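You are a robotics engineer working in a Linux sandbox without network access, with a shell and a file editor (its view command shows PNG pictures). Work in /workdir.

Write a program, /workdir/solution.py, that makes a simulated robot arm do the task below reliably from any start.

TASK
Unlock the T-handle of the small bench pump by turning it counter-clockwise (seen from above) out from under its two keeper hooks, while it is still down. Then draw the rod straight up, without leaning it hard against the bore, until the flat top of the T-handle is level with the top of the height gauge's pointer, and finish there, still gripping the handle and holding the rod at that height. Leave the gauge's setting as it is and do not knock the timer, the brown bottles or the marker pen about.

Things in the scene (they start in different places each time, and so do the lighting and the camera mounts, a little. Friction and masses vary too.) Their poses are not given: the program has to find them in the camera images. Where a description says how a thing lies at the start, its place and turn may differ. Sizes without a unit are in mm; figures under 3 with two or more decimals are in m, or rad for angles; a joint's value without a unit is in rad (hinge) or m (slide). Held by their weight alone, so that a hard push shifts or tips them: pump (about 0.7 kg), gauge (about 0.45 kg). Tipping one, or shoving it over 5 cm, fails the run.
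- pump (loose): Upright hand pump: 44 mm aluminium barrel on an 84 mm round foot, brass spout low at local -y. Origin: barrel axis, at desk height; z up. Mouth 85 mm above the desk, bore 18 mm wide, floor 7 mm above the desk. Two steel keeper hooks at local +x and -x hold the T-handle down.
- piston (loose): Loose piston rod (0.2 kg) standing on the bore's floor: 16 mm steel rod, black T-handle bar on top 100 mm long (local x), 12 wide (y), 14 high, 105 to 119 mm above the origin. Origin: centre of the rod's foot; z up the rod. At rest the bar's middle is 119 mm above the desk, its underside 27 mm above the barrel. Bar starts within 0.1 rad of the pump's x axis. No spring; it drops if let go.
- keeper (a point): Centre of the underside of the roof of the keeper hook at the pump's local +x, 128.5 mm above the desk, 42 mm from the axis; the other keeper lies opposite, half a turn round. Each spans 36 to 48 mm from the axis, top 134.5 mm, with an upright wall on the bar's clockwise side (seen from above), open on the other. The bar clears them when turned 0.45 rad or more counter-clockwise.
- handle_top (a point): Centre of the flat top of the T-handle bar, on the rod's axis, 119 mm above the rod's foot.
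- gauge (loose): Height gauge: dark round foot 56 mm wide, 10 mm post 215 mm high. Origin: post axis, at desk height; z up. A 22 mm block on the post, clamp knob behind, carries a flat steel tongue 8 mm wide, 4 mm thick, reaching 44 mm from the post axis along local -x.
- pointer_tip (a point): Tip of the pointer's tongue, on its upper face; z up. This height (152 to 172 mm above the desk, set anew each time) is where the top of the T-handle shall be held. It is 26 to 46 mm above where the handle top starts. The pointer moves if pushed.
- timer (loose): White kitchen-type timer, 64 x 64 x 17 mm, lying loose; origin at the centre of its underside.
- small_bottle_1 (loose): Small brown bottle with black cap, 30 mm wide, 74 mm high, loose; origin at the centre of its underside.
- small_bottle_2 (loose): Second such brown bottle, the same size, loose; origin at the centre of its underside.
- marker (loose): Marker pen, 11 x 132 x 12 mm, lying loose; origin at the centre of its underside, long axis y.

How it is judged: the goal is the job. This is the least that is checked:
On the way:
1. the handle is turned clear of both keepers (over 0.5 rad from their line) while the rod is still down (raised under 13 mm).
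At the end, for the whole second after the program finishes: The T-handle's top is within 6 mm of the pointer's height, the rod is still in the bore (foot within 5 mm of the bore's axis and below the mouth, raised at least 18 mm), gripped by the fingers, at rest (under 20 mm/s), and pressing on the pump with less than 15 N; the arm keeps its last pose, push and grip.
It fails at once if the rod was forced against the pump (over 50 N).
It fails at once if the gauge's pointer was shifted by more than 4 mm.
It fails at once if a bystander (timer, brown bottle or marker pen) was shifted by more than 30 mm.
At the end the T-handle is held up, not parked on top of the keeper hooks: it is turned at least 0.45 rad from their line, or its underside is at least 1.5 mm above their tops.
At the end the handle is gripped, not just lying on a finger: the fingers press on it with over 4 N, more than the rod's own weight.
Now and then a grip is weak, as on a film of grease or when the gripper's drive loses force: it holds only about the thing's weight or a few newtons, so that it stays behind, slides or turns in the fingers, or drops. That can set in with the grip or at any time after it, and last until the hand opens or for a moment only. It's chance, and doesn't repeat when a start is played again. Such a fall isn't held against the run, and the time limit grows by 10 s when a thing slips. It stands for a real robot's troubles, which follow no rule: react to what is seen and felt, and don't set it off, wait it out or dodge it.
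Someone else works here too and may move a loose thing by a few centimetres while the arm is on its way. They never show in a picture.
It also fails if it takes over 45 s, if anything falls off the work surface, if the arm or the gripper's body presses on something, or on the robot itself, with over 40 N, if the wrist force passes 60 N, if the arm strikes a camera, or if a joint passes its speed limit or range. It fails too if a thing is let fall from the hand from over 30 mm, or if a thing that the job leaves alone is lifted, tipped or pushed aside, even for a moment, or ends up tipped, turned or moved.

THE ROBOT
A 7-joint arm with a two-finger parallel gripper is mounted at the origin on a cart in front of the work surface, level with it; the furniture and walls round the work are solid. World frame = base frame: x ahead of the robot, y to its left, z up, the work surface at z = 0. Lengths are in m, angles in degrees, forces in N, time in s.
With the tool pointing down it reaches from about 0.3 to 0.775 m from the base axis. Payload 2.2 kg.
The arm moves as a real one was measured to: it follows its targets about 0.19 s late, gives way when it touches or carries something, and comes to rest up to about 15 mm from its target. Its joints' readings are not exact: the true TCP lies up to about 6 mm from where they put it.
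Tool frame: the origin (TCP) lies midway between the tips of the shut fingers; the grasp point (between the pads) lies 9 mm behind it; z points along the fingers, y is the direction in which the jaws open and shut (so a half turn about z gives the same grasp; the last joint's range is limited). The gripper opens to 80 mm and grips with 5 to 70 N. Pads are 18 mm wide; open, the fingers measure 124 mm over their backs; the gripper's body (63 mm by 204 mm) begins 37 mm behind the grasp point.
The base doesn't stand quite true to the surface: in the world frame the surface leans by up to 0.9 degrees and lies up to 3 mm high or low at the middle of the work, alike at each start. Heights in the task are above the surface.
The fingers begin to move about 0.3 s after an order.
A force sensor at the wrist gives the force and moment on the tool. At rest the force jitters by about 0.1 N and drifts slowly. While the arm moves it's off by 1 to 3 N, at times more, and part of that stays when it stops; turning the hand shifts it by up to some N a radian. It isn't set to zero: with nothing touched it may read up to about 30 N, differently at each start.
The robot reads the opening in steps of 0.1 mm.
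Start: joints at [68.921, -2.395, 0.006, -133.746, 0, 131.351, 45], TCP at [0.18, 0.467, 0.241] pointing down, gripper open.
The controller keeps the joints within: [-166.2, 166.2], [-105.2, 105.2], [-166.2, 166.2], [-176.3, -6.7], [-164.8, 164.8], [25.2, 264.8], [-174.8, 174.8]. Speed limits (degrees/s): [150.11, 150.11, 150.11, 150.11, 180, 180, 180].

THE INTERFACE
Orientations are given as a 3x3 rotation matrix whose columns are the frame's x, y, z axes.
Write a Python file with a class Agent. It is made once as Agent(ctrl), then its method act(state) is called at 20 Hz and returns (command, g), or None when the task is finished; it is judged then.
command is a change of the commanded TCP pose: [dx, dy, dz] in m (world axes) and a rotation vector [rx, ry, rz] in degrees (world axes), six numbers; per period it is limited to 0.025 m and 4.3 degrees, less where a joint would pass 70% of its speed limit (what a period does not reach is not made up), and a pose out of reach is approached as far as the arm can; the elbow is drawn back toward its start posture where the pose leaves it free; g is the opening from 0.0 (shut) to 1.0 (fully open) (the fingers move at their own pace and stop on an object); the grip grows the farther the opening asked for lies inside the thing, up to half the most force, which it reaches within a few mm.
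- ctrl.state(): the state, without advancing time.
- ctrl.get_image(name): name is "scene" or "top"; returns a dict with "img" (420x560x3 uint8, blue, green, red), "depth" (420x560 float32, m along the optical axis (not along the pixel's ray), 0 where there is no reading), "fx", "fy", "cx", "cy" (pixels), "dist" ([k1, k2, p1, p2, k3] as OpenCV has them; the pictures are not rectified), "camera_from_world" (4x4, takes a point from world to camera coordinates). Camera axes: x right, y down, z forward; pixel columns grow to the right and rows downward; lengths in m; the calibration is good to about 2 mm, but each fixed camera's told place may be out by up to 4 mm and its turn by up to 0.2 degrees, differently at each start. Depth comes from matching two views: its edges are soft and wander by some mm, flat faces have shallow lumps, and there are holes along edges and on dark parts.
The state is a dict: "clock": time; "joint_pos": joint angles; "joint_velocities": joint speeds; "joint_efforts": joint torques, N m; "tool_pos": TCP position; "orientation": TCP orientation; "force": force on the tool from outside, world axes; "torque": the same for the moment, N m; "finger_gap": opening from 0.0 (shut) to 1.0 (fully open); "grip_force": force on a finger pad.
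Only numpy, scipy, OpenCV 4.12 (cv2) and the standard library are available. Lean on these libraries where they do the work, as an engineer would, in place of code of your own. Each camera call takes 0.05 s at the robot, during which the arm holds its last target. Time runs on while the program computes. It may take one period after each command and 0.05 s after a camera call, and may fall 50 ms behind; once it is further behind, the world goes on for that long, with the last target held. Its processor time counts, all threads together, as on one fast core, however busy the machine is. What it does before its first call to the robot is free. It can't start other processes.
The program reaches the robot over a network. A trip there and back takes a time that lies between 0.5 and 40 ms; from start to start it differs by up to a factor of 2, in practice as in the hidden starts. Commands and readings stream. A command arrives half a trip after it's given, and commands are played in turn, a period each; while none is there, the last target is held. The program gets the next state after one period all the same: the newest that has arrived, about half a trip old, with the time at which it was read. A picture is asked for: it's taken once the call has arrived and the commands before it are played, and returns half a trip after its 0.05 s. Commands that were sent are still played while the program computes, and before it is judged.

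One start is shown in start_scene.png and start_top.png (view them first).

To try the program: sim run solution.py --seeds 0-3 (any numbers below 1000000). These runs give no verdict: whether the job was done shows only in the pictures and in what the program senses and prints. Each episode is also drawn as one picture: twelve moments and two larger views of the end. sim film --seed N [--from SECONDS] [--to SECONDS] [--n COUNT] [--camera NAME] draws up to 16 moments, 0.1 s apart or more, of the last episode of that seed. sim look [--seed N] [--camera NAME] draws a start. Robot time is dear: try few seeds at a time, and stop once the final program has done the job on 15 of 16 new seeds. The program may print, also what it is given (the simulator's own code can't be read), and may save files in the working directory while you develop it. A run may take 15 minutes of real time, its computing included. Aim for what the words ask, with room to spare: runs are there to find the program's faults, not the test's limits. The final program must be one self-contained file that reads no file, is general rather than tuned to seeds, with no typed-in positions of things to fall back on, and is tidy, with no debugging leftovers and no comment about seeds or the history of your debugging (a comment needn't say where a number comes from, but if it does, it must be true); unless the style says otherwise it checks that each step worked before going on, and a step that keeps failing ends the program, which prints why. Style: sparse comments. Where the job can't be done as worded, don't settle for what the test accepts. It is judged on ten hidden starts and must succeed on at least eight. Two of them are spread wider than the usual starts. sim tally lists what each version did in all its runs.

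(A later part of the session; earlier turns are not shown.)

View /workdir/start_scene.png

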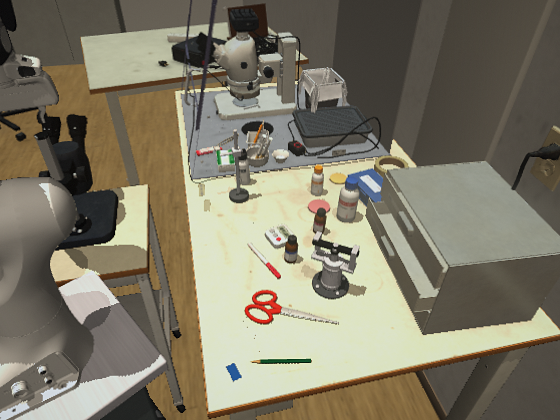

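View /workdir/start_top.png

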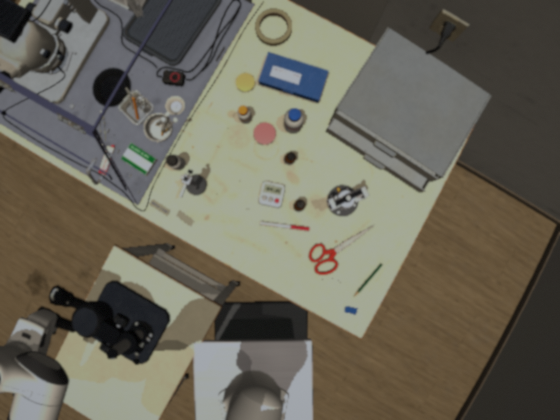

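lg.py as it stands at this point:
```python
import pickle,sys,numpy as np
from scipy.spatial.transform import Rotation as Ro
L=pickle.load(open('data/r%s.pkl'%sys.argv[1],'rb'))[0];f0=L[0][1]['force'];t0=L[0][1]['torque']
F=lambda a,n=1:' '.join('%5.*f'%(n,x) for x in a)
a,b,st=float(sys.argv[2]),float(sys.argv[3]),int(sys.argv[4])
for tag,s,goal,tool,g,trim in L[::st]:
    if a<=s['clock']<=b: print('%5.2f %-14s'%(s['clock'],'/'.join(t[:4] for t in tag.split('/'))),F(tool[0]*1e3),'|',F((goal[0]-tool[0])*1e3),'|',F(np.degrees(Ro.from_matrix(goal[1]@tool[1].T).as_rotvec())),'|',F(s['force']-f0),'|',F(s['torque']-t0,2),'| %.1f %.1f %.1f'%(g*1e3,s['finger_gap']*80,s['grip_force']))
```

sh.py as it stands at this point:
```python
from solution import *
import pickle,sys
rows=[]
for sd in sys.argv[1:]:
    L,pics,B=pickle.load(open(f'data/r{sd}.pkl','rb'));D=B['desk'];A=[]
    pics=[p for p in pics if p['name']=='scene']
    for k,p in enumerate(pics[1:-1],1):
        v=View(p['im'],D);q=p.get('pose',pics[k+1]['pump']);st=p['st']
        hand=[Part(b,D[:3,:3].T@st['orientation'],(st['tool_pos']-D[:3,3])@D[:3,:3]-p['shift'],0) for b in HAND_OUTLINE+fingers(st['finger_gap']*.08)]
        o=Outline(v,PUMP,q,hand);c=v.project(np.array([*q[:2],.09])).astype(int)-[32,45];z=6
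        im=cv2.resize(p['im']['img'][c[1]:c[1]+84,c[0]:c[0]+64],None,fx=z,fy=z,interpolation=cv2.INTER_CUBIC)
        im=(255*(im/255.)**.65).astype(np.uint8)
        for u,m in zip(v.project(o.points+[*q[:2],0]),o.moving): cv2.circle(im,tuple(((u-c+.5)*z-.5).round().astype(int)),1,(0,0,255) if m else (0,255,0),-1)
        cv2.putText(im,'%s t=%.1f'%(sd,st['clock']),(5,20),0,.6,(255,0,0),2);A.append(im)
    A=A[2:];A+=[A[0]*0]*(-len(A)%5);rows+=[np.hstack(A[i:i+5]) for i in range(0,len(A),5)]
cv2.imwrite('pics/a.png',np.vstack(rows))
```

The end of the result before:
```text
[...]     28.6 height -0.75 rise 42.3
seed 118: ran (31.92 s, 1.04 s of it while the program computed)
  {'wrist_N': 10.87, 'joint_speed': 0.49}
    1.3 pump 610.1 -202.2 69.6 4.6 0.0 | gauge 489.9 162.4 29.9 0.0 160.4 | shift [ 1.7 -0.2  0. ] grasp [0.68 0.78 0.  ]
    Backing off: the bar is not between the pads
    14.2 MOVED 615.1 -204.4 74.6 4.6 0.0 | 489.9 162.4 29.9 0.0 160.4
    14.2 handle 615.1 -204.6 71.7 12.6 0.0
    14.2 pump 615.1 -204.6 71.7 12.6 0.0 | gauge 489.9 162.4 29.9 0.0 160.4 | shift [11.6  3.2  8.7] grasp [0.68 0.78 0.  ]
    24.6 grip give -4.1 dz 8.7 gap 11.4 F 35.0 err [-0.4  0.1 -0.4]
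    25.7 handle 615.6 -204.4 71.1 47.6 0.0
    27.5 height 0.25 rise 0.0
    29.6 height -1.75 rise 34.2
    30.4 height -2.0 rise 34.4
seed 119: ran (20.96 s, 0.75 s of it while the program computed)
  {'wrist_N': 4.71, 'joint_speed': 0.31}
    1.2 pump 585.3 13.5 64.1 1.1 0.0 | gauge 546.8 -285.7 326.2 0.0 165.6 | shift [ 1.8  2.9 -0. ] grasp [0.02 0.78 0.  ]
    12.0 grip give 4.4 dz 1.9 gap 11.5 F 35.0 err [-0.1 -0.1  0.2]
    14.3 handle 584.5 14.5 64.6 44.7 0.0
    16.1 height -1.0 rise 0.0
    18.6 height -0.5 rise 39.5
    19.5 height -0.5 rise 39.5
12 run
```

```bash
cd /workdir; python3 lg.py 118 5.5 14 3 | cut -c1-160; python3 lg.py 118 18 30.5 6 | cut -c1-160;python3 lg.py 117 15 21 4 | cut -c1-160; python3 sh.py 118; ls pics/*118*; cp pics/film*_118.png pics/b.png
```

View /workdir/pics/b.png

```text
 5.54 appr/sett      611.3 -199.9 151.5 |   0.6  -2.5  -5.5 |  -0.3  -0.1  -0.2 |  -0.6   0.5   0.2 |  0.18  0.05 -0.07 | 0.0 0.4 0.0
 5.69 appr/sett      612.5 -198.3 145.2 |  -0.7  -4.1   0.8 |  -0.2  -0.2  -0.3 |  -0.1   0.0  -0.1 |  0.22  0.03 -0.07 | 0.0 0.4 0.0
 5.84 appr/sett      612.9 -200.7 144.0 |  -1.1  -1.7   2.0 |  -0.5   0.2  -0.1 |  -0.6  -0.1  -0.1 |  0.17  0.03 -0.08 | 0.0 0.4 0.0
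 6.06 feel/wait      612.6 -203.5 146.9 |  -0.8   1.1  -0.9 |   0.2   0.2  -0.1 |  -0.1  -0.1   0.5 |  0.19  0.07 -0.06 | 0.0 0.4 0.0
 6.21 feel           613.5 -201.3 147.6 |  -1.7  -1.2  -3.0 |  -0.0   0.3  -0.1 |   0.5   0.3   0.5 |  0.23  0.03 -0.08 | 0.0 0.4 0.0
 6.36 feel           612.6 -201.7 146.2 |  -0.8  -0.8  -3.7 |  -0.4   0.3  -0.0 |   0.1   0.1   0.3 |  0.19  0.05 -0.08 | 0.0 0.4 0.0
 6.51 feel           611.0 -203.1 144.5 |   0.8   0.6  -4.1 |   0.1  -0.0  -0.1 |  -0.4  -0.6  -0.3 |  0.17  0.09 -0.08 | 0.0 0.4 0.0
 6.66 feel           611.4 -200.3 142.4 |   0.4  -2.1  -4.1 |  -0.1  -0.1  -0.1 |  -0.2   0.2  -0.1 |  0.23  0.06 -0.06 | 0.0 0.4 0.0
 6.81 feel           611.7 -200.8 139.9 |   0.1  -1.7  -3.7 |  -0.6  -0.0   0.1 |  -0.5  -0.1   0.4 |  0.21  0.05 -0.07 | 0.0 0.4 0.0
 6.96 feel           611.3 -203.7 138.0 |   0.5   1.3  -3.9 |   0.0  -0.1  -0.0 |   0.3  -0.5  -0.2 |  0.16  0.06 -0.08 | 0.0 0.4 0.0
 7.11 feel           611.6 -201.9 135.6 |   0.2  -0.5  -3.6 |   0.2   0.0  -0.1 |  -0.8  -0.5   0.3 |  0.22  0.06 -0.08 | 0.0 0.4 0.0
 7.26 feel           612.4 -201.1 134.8 |  -0.6  -1.3  -4.9 |  -0.3   0.2  -0.0 |  -0.2   0.0   0.8 |  0.22  0.09 -0.06 | 0.0 0.4 0.1
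 7.41 feel           612.5 -202.3 134.6 |  -0.7  -0.1   4.0 |  -0.2   0.2  -0.0 |  -0.7   0.5   3.4 |  0.43  0.19 -0.04 | 0.0 0.4 1.7
 7.56 unlo/stra/open 612.9 -202.4 135.8 |  -1.1  -0.1   2.9 |   0.3   0.1  -0.1 |  -0.3   0.3  -0.0 |  0.18  0.07 -0.06 | 46.9 0.4 0.0
 7.78 unlo/stra/open 613.5 -203.1 138.5 |  -1.7   0.6   0.1 |   0.2   0.4  -0.0 |  -0.0  -0.0   0.1 |  0.22  0.07 -0.08 | 46.9 0.4 0.0
 7.92 unlo/stra/open 613.0 -204.2 138.7 |  -1.2   1.8  -0.0 |  -0.1   0.5   0.2 |  -0.5  -0.3   0.0 |  0.19  0.07 -0.07 | 46.9 0.4 0.0
 8.07 unlo/stra/open 612.8 -203.9 138.5 |  -0.9   1.4   0.1 |   0.3   0.2  -0.1 |  -0.3  -0.3  -0.1 |  0.20  0.09 -0.07 | 46.9 10.4 0.0
 8.22 unlo/stra/open 613.2 -202.0 138.4 |  -1.4  -0.5   0.3 |   0.2   0.2  -0.1 |  -0.2  -0.4  -0.2 |  0.23  0.07 -0.06 | 46.9 25.1 0.0
 8.38 unlo/stra/open 612.9 -202.5 138.2 |  -1.1   0.0   0.4 |  -0.1   0.3   0.0 |  -0.2   0.4   0.2 |  0.19  0.07 -0.07 | 46.9 40.0 0.0
 8.53 unlo/stra/move/trac 612.2 -203.7 138.5 |  -0.4   1.2  -1.1 |   0.1   0.1  -0.0 |  -0.0  -0.1   0.1 |  0.17  0.08 -0.06 | 46.9 46.6 0.0
 8.68 unlo/stra/move/trac 612.5 -202.5 138.4 |  -0.7   0.1  -5.6 |   0.2   0.1  -0.1 |  -0.5  -0.0   0.0 |  0.21  0.07 -0.07 | 46.9 46.8 0.0
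 8.82 unlo/stra/move/trac 611.3 -201.5 136.3 |   0.5  -0.9  -7.3 |  -0.2  -0.0  -0.0 |   0.0   0.2   0.2 |  0.20  0.06 -0.07 | 46.9 46.9 0.0
 8.97 unlo/stra/sett 610.6 -202.4 133.6 |   1.2   0.0  -4.9 |  -0.3  -0.0   0.1 |  -0.2   0.4   3.2 |  0.38 -0.04 -0.05 | 46.9 46.9 1.6
 9.12 unlo/stra/sett 611.9 -202.3 133.8 |  -0.1  -0.1  -5.1 |   0.0  -0.0  -0.1 |  -0.6   0.2   2.8 |  0.30  0.02 -0.05 | 46.9 46.9 1.4
 9.28 unlo/stra/sett 612.3 -202.3 133.6 |  -0.5  -0.2  -4.9 |   0.0  -0.0  -0.0 |  -0.6   0.1   3.4 |  0.27  0.06 -0.06 | 46.9 46.9 1.6
 9.43 unlo/stra/sett 612.5 -202.6 133.2 |  -0.7   0.2  -4.5 |  -0.1   0.2   0.1 |  -0.1   0.4   4.3 |  0.38 -0.01 -0.06 | 46.9 46.9 2.1
 9.57 unlo/stra/sett 612.6 -202.7 133.2 |  -0.8   0.2  -4.5 |  -0.0   0.2  -0.1 |  -0.1   0.3   4.6 |  0.39 -0.05 -0.06 | 46.9 46.9 2.2
 9.72 unlo/stra/sett 612.6 -202.5 133.2 |  -0.8   0.0  -4.5 |   0.1   0.2  -0.1 |  -0.1   0.1   4.6 |  0.31  0.02 -0.06 | 46.9 46.9 2.2
 9.88 unlo/stra/sett 612.6 -202.5 133.1 |  -0.8   0.1  -4.5 |   0.0   0.2  -0.1 |  -0.1  -0.2   4.4 |  0.32 -0.01 -0.07 | 46.9 46.9 2.2
10.03 unlo/stra/wait 612.6 -202.5 133.1 |  -0.8   0.1  -4.4 |  -0.0   0.2  -0.1 |  -0.2   0.2   4.5 |  0.34 -0.00 -0.07 | 46.9 46.9 2.3
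10.18 unlo/grip/grip/clos 612.6 -202.5 133.1 |  -0.8   0.0  -4.4 |   0.0   0.2  -0.0 |  -0.0   0.3   4.5 |  0.33  0.03 -0.07 | 45.5 46.9 2.3
10.32 unlo/grip/grip/clos 612.6 -202.4 133.1 |  -0.8  -0.1  -4.4 |   0.1   0.2  -0.0 |  -0.2  -0.5   4.6 |  0.26  0.03 -0.07 | 43.4 46.9 2.3
10.47 unlo/grip/grip/clos 612.7 -202.4 133.1 |  -0.8  -0.1  -4.4 |  -0.0   0.2   0.0 |  -0.2   0.1   4.4 |  0.36 -0.03 -0.08 | 41.3 46.5 2.3
10.62 unlo/grip/grip/clos 613.0 -202.0 133.1 |  -1.2  -0.5  -4.4 |  -0.0   0.3  -0.1 |   0.5   0.6   4.5 |  0.39 -0.09 -0.06 | 39.2 44.5 2.4
10.78 unlo/grip/grip/clos 613.4 -201.7 133.2 |   1.3   0.2  -4.6 |   0.1   0.3  -0.2 |   0.2   0.5   4.6 |  0.41 -0.09 -0.07 | 38.1 42.4 2.4
10.93 unlo/grip/grip/clos 615.4 -200.9 133.5 |  -0.7  -0.6  -4.9 |   0.0   0.3   0.0 |  -0.7   0.3   2.9 |  0.22  0.06 -0.07 | 36.0 40.2 1.5
11.07 unlo/grip/grip/clos 616.7 -201.3 133.1 |  -2.1  -0.2  -4.4 |  -0.0   0.3   0.0 |   0.2   0.8   4.8 |  0.36 -0.04 -0.05 | 33.9 39.0 2.3
11.22 unlo/grip/grip/clos 616.9 -201.2 133.0 |  -2.2  -0.3  -4.4 |  -0.0   0.3  -0.0 |   0.0   0.9   5.2 |  0.45 -0.10 -0.04 | 31.8 37.1 2.6
11.38 unlo/grip/grip/clos 617.2 -201.0 133.1 |  -1.1  -0.0  -4.4 |   0.1   0.4  -0.2 |   0.4   0.9   5.2 |  0.45 -0.13 -0.05 | 30.2 35.0 2.6
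11.53 unlo/grip/grip/clos 617.8 -200.5 133.3 |   2.5   1.0  -4.7 |   0.1   0.4  -0.1 |  -0.0   0.4   4.0 |  0.37 -0.04 -0.06 | 29.6 33.0 1.9
11.68 unlo/grip/grip/clos 619.8 -199.4 133.4 |   0.6  -0.1  -4.8 |  -0.1   0.2   0.0 |  -0.3   0.7   3.4 |  0.34 -0.01 -0.06 | 27.5 30.8 1.7
11.82 unlo/grip/grip/clos 621.5 -199.8 132.9 |  -1.2   0.3  -4.2 |   0.1   0.2  -0.0 |  -0.3   0.5   5.2 |  0.35  0.07 -0.05 | 25.4 29.9 2.6
11.97 unlo/grip/grip/clos 621.8 -199.7 132.8 |  -1.5   0.1  -4.2 |   0.1   0.2  -0.0 |  -0.1   0.7   6.0 |  0.44 -0.08 -0.06 | 23.3 28.5 2.8
12.12 unlo/grip/grip/clos 622.2 -199.4 132.8 |  -0.4   0.3  -4.2 |   0.0   0.3  -0.0 |   0.2   0.9   6.1 |  0.48 -0.07 -0.08 | 21.7 26.5 3.3
12.28 unlo/grip/grip/clos 622.5 -199.2 133.0 |  -0.8   0.1  -4.4 |   0.0   0.4  -0.0 |  -1.3   1.1   5.1 |  0.48  0.28 -0.07 | 0.0 24.5 4.3
12.43 unlo/grip/grip/clos 622.6 -199.0 133.1 |  -0.9  -0.1  -4.4 |   0.0   0.4   0.1 |  -2.5   1.4   6.4 |  0.62  0.53 -0.09 | 0.0 22.4 6.6
12.57 unlo/grip/grip/clos 622.7 -198.7 133.1 |  -0.9  -0.4  -4.5 |   0.0   0.3   0.0 |  -3.7   0.7   7.9 |  0.48  0.68 -0.11 | 0.0 19.6 8.5
12.72 unlo/grip/grip/clos 623.9 -198.6 134.4 |  -2.1  -0.4  -5.8 |   0.1   0.4  -0.1 |  -4.8   0.3   8.4 |  0.19  1.10 -0.08 | 0.0 6.2 4.3
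12.88 unlo/grip/grip/clos 623.1 -200.1 134.4 |  -1.4   1.0  -5.7 |   0.1   0.4  -0.0 |  -3.1   1.6   9.6 |  0.57  0.74 -0.09 | 0.0 0.4 4.9
13.03 unlo/grip/grip/clos/wait 623.1 -200.1 134.4 |  -1.3   1.0  -5.7 |   0.1   0.4  -0.0 |  -2.6   1.1   9.1 |  0.41  0.59 -0.07 | 0.0 0.4 4.6
13.18 unlo/grip/grip/clos/wait 623.1 -200.1 134.4 |  -1.3   1.0  -5.7 |   0.1   0.4  -0.0 |  -2.5   0.9   9.0 |  0.42  0.61 -0.07 | 0.0 0.4 4.6
13.32 back/rise/move/trac 623.1 -200.1 134.4 |  -1.3   1.0  -1.6 |   0.1   0.4  -0.0 |  -2.5   1.0   9.0 |  0.40  0.60 -0.08 | 0.0 0.4 4.6
13.47 back/rise/move/trac 622.9 -200.0 134.6 |  -1.2   0.9  17.0 |   0.1   0.3  -0.0 |  -0.9   0.1   5.0 |  0.23  0.25 -0.09 | 0.0 0.4 2.6
13.62 back/rise/move/trac 621.4 -199.4 136.8 |   0.3   0.3  42.5 |  -0.1  -0.2  -0.0 |  -0.7  -0.3  -1.1 |  0.19  0.10 -0.07 | 0.0 0.4 0.0
13.78 back/rise/move/trac 622.8 -199.9 152.6 |  -1.0   0.8  56.6 |  -0.1  -0.6  -0.1 |   0.2   0.4  -0.9 |  0.19  0.04 -0.06 | 0.0 0.4 0.0
13.93 back/rise/move/trac 623.0 -199.7 182.0 |  -1.2   0.6  52.7 |  -0.0  -0.4  -0.1 |  -0.3  -0.8   0.1 |  0.20  0.05 -0.08 | 0.0 0.4 0.0
18.28 feel           625.6 -201.3 147.3 |   1.1  -0.2  -3.1 |  -0.0  -0.3   0.1 |   0.0  -0.0  -0.1 |  0.20  0.05 -0.08 | 0.0 0.4 0.0
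18.58 feel           626.8 -201.7 143.3 |   0.0   0.2  -3.4 |   0.0  -0.0   0.1 |  -0.2  -0.4   0.2 |  0.20  0.05 -0.08 | 0.0 0.4 0.0
18.88 feel           626.6 -201.6 139.2 |   0.1   0.2  -3.5 |   0.1   0.0   0.1 |   0.1   0.1   0.3 |  0.21  0.05 -0.07 | 0.0 0.4 0.0
19.18 feel           626.2 -201.3 135.0 |   0.6  -0.1  -3.4 |   0.0  -0.1   0.1 |  -0.4   0.2   0.2 |  0.22  0.05 -0.08 | 0.0 0.4 0.0
19.48 feel           627.2 -201.7 134.7 |  -0.4   0.2   4.0 |   0.1   0.1   0.1 |  -1.0   0.1   2.4 |  0.25  0.21 -0.07 | 0.0 0.4 1.4
19.90 unlo/stra/open 628.8 -202.1 138.4 |  -2.1   0.6   0.3 |   0.2   0.4   0.0 |   0.0  -0.1   0.1 |  0.21  0.08 -0.07 | 42.3 0.4 0.0
20.20 unlo/stra/open 628.1 -201.8 138.4 |  -1.4   0.4   0.3 |   0.2   0.3   0.0 |  -0.2  -0.0  -0.1 |  0.21  0.06 -0.08 | 42.3 15.2 0.0
20.50 unlo/stra/move/trac 627.4 -201.6 138.1 |  -0.7   0.1   0.3 |   0.1   0.2   0.0 |  -0.3  -0.2  -0.1 |  0.22  0.07 -0.07 | 42.3 41.3 0.0
20.80 unlo/stra/move/trac 627.0 -201.5 137.4 |  -0.3   0.1  -7.4 |   0.1   0.1   0.0 |  -0.6  -0.2   0.3 |  0.22  0.06 -0.08 | 42.3 42.3 0.0
21.10 unlo/stra/sett 625.0 -201.1 129.3 |   1.8  -0.3  -0.6 |  -0.1  -0.4   0.1 |   0.2  -0.5  -0.2 |  0.20  0.05 -0.08 | 42.3 42.3 0.0
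21.40 unlo/stra/sett 625.7 -201.1 127.7 |   1.1  -0.3   1.0 |  -0.1  -0.3   0.0 |  -0.3  -0.0   0.7 |  0.22  0.05 -0.08 | 42.3 42.3 0.0
21.70 unlo/grip/grip/clos 626.9 -201.6 128.5 |  -0.2   0.1   0.2 |   0.0  -0.0   0.0 |  -0.4   0.0   0.4 |  0.22  0.05 -0.08 | 41.6 42.3 0.0
22.00 unlo/grip/grip/clos 627.0 -201.6 128.7 |  -0.2   0.1  -0.0 |   0.0   0.0   0.0 |  -0.1  -0.0   0.3 |  0.22  0.06 -0.07 | 37.4 42.3 0.0
22.30 unlo/grip/grip/clos 627.0 -201.6 128.7 |  -0.2   0.1  -0.0 |   0.0   0.0   0.0 |  -0.4  -0.2   0.2 |  0.22  0.07 -0.06 | 33.2 38.5 0.0
22.60 unlo/grip/grip/clos 627.0 -201.5 128.7 |  -0.2   0.1  -0.0 |   0.0   0.0   0.0 |  -0.1   0.1   0.1 |  0.21  0.05 -0.07 | 29.0 34.3 0.0
22.90 unlo/grip/grip/clos 627.0 -201.5 128.7 |  -0.3   0.1  -0.0 |   0.0   0.0   0.0 |  -0.3  -0.3   0.2 |  0.21  0.05 -0.08 | 24.8 30.2 0.0
23.20 unlo/grip/grip/clos 627.0 -201.5 128.7 |  -0.2   0.1  -0.0 |   0.0   0.0   0.0 |  -0.3  -0.3   0.1 |  0.20  0.05 -0.07 | 20.6 26.0 0.0
23.50 unlo/grip/grip/clos 626.8 -202.3 128.7 |  -2.1   0.0  -0.0 |   0.0   0.0   0.1 |  -1.6  -0.4   0.6 |  0.11  0.36 -0.08 | 17.4 21.8 0.7
23.80 unlo/grip/grip/clos 623.3 -203.5 128.3 |  -0.4   0.6   0.4 |   0.0   0.1  -0.2 |  -0.2  -0.1   0.3 |  0.20  0.06 -0.07 | 14.2 17.8 0.0
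24.10 unlo/grip/grip/clos 623.0 -203.0 129.2 |  -0.1   0.1  -0.5 |  -0.0   0.1  -0.2 |  -0.1   0.3   0.3 |  0.22  0.04 -0.08 | 10.0 15.3 0.0
24.40 unlo/grip/grip/clos/wait 623.3 -203.1 129.1 |  -0.4   0.1  -0.4 |  -0.0   0.0  -0.2 |  -0.1  -0.1   1.2 |  0.20  0.07 -0.08 | 0.0 11.5 28.2
24.70 unlo/trac      623.3 -203.1 129.1 |  -0.4   0.2  -0.4 |  -0.0   0.0   0.4 |  -0.3  -0.3   1.2 |  0.20  0.07 -0.08 | 0.0 11.4 35.0
25.00 unlo/trac      623.3 -203.1 129.1 |  -0.4   0.2  -0.4 |   0.0   0.0   3.3 |  -0.7  -0.5   1.5 |  0.15  0.25 -0.09 | 0.0 11.4 35.0
25.30 unlo/open      623.0 -203.4 129.1 |  -0.1   0.5  -0.4 |  -0.0   0.0   0.4 |  -1.3  -0.6   2.1 |  0.22  0.34 -0.08 | 24.0 11.4 35.0
25.60 unlo/open      623.0 -203.2 129.0 |  -0.1   0.2  -0.3 |  -0.0   0.0  -0.0 |  -0.0  -0.1  -0.1 |  0.21  0.07 -0.09 | 24.0 16.9 0.0
25.97 draw/grip/grip/clos 623.1 -202.5 128.9 |  -0.2  -0.4  -0.2 |  -0.1   0.0  -0.1 |  -0.2   0.1  -0.1 |  0.25  0.07 -0.09 | 23.3 24.0 0.0
26.27 draw/grip/grip/clos 623.1 -202.5 128.9 |  -0.2  -0.4  -0.2 |  -0.1   0.0  -0.1 |  -0.1   0.2   0.0 |  0.23  0.10 -0.10 | 19.1 24.0 0.0
26.57 draw/grip/grip/clos 623.1 -202.5 128.9 |  -0.2  -0.4  -0.2 |  -0.1   0.0  -0.1 |  -0.1   0.2  -0.2 |  0.22  0.09 -0.10 | 14.9 20.3 0.0
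26.87 draw/grip/grip/clos 623.1 -202.5 128.9 |  -0.2  -0.4  -0.2 |  -0.1   0.0  -0.1 |  -0.3  -0.0   0.1 |  0.23  0.10 -0.08 | 10.7 16.1 0.0
27.17 draw/grip/grip/clos 623.1 -202.6 128.9 |  -0.2  -0.4  -0.2 |  -0.1   0.0  -0.1 |  -3.0  -0.3   2.9 |  0.16  0.76 -0.10 | 0.0 11.9 4.3
27.47 draw/lift/move/trac 623.0 -202.6 128.9 |  -0.2  -0.3  -0.1 |  -0.1   0.0  -0.1 |  -2.8   0.3   2.8 |  0.29  0.70 -0.10 | 0.0 11.4 35.0
27.83 draw/lift/move/trac 623.0 -202.6 129.0 |  -0.1  -0.3   4.0 |  -0.1   0.0  -0.1 |  -1.6  -0.1  -0.1 |  0.17  0.44 -0.08 | 0.0 11.4 35.0
28.13 draw/lift/move/trac 622.7 -202.5 130.0 |   0.2  -0.4  11.2 |  -0.1  -0.1  -0.1 |  -0.5   0.1  -2.3 |  0.23  0.09 -0.08 | 0.0 11.4 35.0
28.43 draw/lift/move/trac 622.8 -202.5 139.3 |   0.1  -0.5  11.5 |  -0.1  -0.1  -0.1 |  -0.6  -0.2  -1.9 |  0.18  0.14 -0.08 | 0.0 11.1 35.0
28.73 draw/lift/move/trac 623.0 -202.5 150.1 |  -0.1  -0.4   8.9 |  -0.1  -0.0  -0.1 |  -0.5  -0.3  -2.1 |  0.16  0.24 -0.10 | 0.0 11.1 35.0
29.03 draw/lift/move/trac 623.2 -202.5 159.1 |  -0.4  -0.4   4.0 |  -0.1  -0.1  -0.1 |  -0.6  -0.9  -2.2 |  0.14  0.24 -0.11 | 0.0 11.1 35.0
29.33 draw/lift/sett 622.6 -202.3 162.8 |   0.3  -0.6   0.5 |  -0.1   0.0  -0.1 |  -0.7  -0.1  -1.6 |  0.22  0.14 -0.07 | 0.0 11.1 35.0
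29.69 draw/lift/wait 622.8 -202.4 163.1 |   0.1  -0.5   0.2 |  -0.1   0.1  -0.1 |  -0.6  -0.3  -1.8 |  0.20  0.16 -0.08 | 0.0 11.1 35.0
29.99 draw/lift/wait 622.8 -202.4 163.1 |   0.1  -0.5   0.1 |  -0.1   0.1  -0.1 |  -0.6  -0.2  -1.7 |  0.20  0.14 -0.07 | 0.0 11.1 35.0
30.29 draw/lift/wait 622.8 -202.5 163.2 |   0.1  -0.4   0.0 |  -0.1   0.1  -0.1 |  -0.6  -0.2  -1.7 |  0.20  0.13 -0.09 | 0.0 11.1 35.0
15.17 draw/grip/grip/clos/wait 512.0 114.3 122.2 |  -0.5   0.1  -0.2 |   0.0   0.1   0.0 |   1.5   2.7   0.7 |  0.03 -0.16  0.07 | 0.0 11.4 35.0
15.43 draw/lift/move/trac 512.0 114.4 122.2 |  -0.5   0.1   0.9 |   0.0   0.1   0.0 |   1.4   2.6   0.7 |  0.02 -0.16  0.08 | 0.0 11.4 35.0
15.62 draw/lift/move/trac 512.1 114.4 122.2 |  -0.6   0.1   5.0 |   0.0   0.1   0.0 |   1.4   2.8  -1.0 |  0.05 -0.17  0.08 | 0.0 11.4 35.0
15.82 draw/lift/move/trac 511.9 114.2 122.7 |  -0.4   0.2  10.9 |   0.0   0.1  -0.0 |   1.7   2.9  -2.4 |  0.01 -0.19  0.08 | 0.0 11.4 35.0
16.02 draw/lift/move/trac 511.5 114.0 127.1 |  -0.0   0.5  14.3 |   0.0  -0.0   0.0 |   1.6   2.5  -2.1 |  0.01 -0.21  0.08 | 0.0 11.4 35.0
16.23 draw/lift/move/trac 511.6 113.7 135.1 |  -0.1   0.7  14.1 |   0.1  -0.2  -0.0 |   0.7   1.7  -1.8 | -0.07 -0.01  0.06 | 0.0 10.8 35.0
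16.43 draw/lift/move/trac 511.8 113.4 143.4 |  -0.3   1.0  13.1 |   0.1  -0.2   0.0 |   0.7   1.9  -1.8 | -0.09  0.03  0.06 | 0.0 10.8 35.0
16.62 draw/lift/move/trac 511.0 113.4 151.1 |   0.5   1.0  10.8 |   0.1  -0.2   0.0 |   0.8   2.0  -2.0 | -0.07 -0.07  0.07 | 0.0 10.8 35.0
16.82 draw/lift/move/trac 511.7 113.3 157.4 |  -0.2   1.1   7.1 |   0.2  -0.3  -0.0 |   1.1   1.8  -2.0 | -0.12  0.03  0.08 | 0.0 10.8 35.0
17.02 draw/lift/sett 511.4 113.3 161.5 |   0.1   1.1   3.2 |   0.1  -0.0   0.0 |   0.6   1.5  -1.8 | -0.14  0.03  0.08 | 0.0 10.8 35.0
17.23 draw/lift/sett 510.7 113.7 163.3 |   0.8   0.8   1.4 |   0.1  -0.1  -0.0 |   0.7   1.6  -2.0 | -0.15 -0.03  0.08 | 0.0 10.8 35.0
17.43 draw/lift/sett 511.1 113.5 163.8 |   0.4   0.9   0.8 |   0.1  -0.1   0.0 |   0.8   1.9  -1.9 | -0.15  0.03  0.08 | 0.0 10.8 35.0
17.62 draw/lift/sett 511.1 113.7 163.8 |   0.4   0.7   0.8 |   0.1  -0.1   0.0 |   0.6   1.8  -2.2 | -0.15  0.04  0.07 | 0.0 10.8 35.0
17.82 draw/lift/sett 511.0 113.9 163.8 |   0.5   0.5   0.8 |   0.1  -0.1   0.0 |   0.8   1.7  -2.0 | -0.16  0.02  0.08 | 0.0 10.8 35.0
18.02 draw/lift/sett 511.0 113.9 163.8 |   0.5   0.6   0.8 |   0.1  -0.1   0.0 |   0.3   2.0  -2.0 | -0.16  0.03  0.08 | 0.0 10.8 35.0
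18.23 draw/lift/sett 511.0 114.0 163.8 |   0.5   0.5   0.8 |   0.1  -0.1   0.0 |   0.7   1.8  -2.0 | -0.16  0.03  0.07 | 0.0 10.8 35.0
18.43 draw/lift/wait 511.0 113.9 163.9 |   0.5   0.5   0.8 |   0.1  -0.1   0.0 |   0.6   2.0  -2.1 | -0.17  0.02  0.08 | 0.0 10.8 35.0
18.68 draw/set_/lowe 511.0 114.1 164.0 |   0.5   0.3  -3.8 |   0.1  -0.1   0.0 |   0.5   2.0  -2.0 | -0.16  0.01  0.08 | 0.0 10.8 35.0
18.88 draw/set_/lowe 510.4 114.0 161.8 |   1.0   0.4  -7.6 |   0.1  -0.0   0.0 |   1.4   1.9  -1.6 | -0.16 -0.08  0.08 | 0.0 10.8 35.0
19.08 draw/set_/lowe 510.3 114.0 156.5 |   1.2   0.5  -8.3 |   0.0   0.1   0.0 |   1.7   1.8  -1.3 | -0.16 -0.17  0.07 | 0.0 10.8 35.0
19.28 draw/set_/lowe 510.8 114.2 150.3 |   0.7   0.2  -8.1 |   0.1  -0.1   0.0 |   1.0   1.7  -1.9 | -0.16 -0.10  0.08 | 0.0 10.8 35.0
19.48 draw/set_/lowe 510.9 114.2 143.3 |   0.6   0.2  -7.1 |   0.0   0.1   0.0 |   1.9   1.4  -1.5 | -0.18 -0.20  0.07 | 0.0 10.8 35.0
19.68 draw/set_/lowe 511.2 114.3 138.2 |   0.3   0.1  -8.0 |   0.0  -0.0   0.0 |   0.9   1.6  -1.7 | -0.18 -0.11  0.08 | 0.0 10.8 35.0
19.88 draw/set_/lowe 511.4 114.5 131.9 |   0.1  -0.1  -7.8 |   0.0  -0.0  -0.0 |   0.4   1.2  -1.3 | -0.21 -0.09  0.08 | 0.0 10.8 35.0
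20.08 draw/set_/lowe 511.3 114.4 126.1 |   0.2   0.0  -4.5 |  -0.0   0.2   0.0 |   1.7   2.1  -1.1 | -0.16 -0.23  0.07 | 0.0 10.8 35.0
20.28 draw/set_/lowe 512.5 114.7 125.8 |  -1.0  -0.3  -5.0 |  -0.0   0.3  -0.0 |   0.1   1.4   2.2 | -0.28  0.23  0.07 | 0.0 10.8 35.0
20.48 draw/set_/lowe 512.5 114.7 125.8 |  -1.0  -0.3  -5.8 |  -0.0   0.3  -0.0 |   0.3   1.7   2.0 | -0.27  0.23  0.07 | 0.0 10.8 35.0
20.68 draw/set_/lowe 512.5 114.7 125.8 |  -1.0  -0.3  -6.6 |  -0.0   0.3  -0.0 |   0.1   1.5   2.6 | -0.27  0.23  0.07 | 0.0 10.8 35.0
20.88 draw/set_/open 512.5 114.7 125.8 |  -1.0  -0.3   0.0 |  -0.0   0.3  -0.0 |   0.3   1.2   2.8 | -0.26  0.24  0.07 | 28.0 10.8 35.0
pics/film_60_118.png
```

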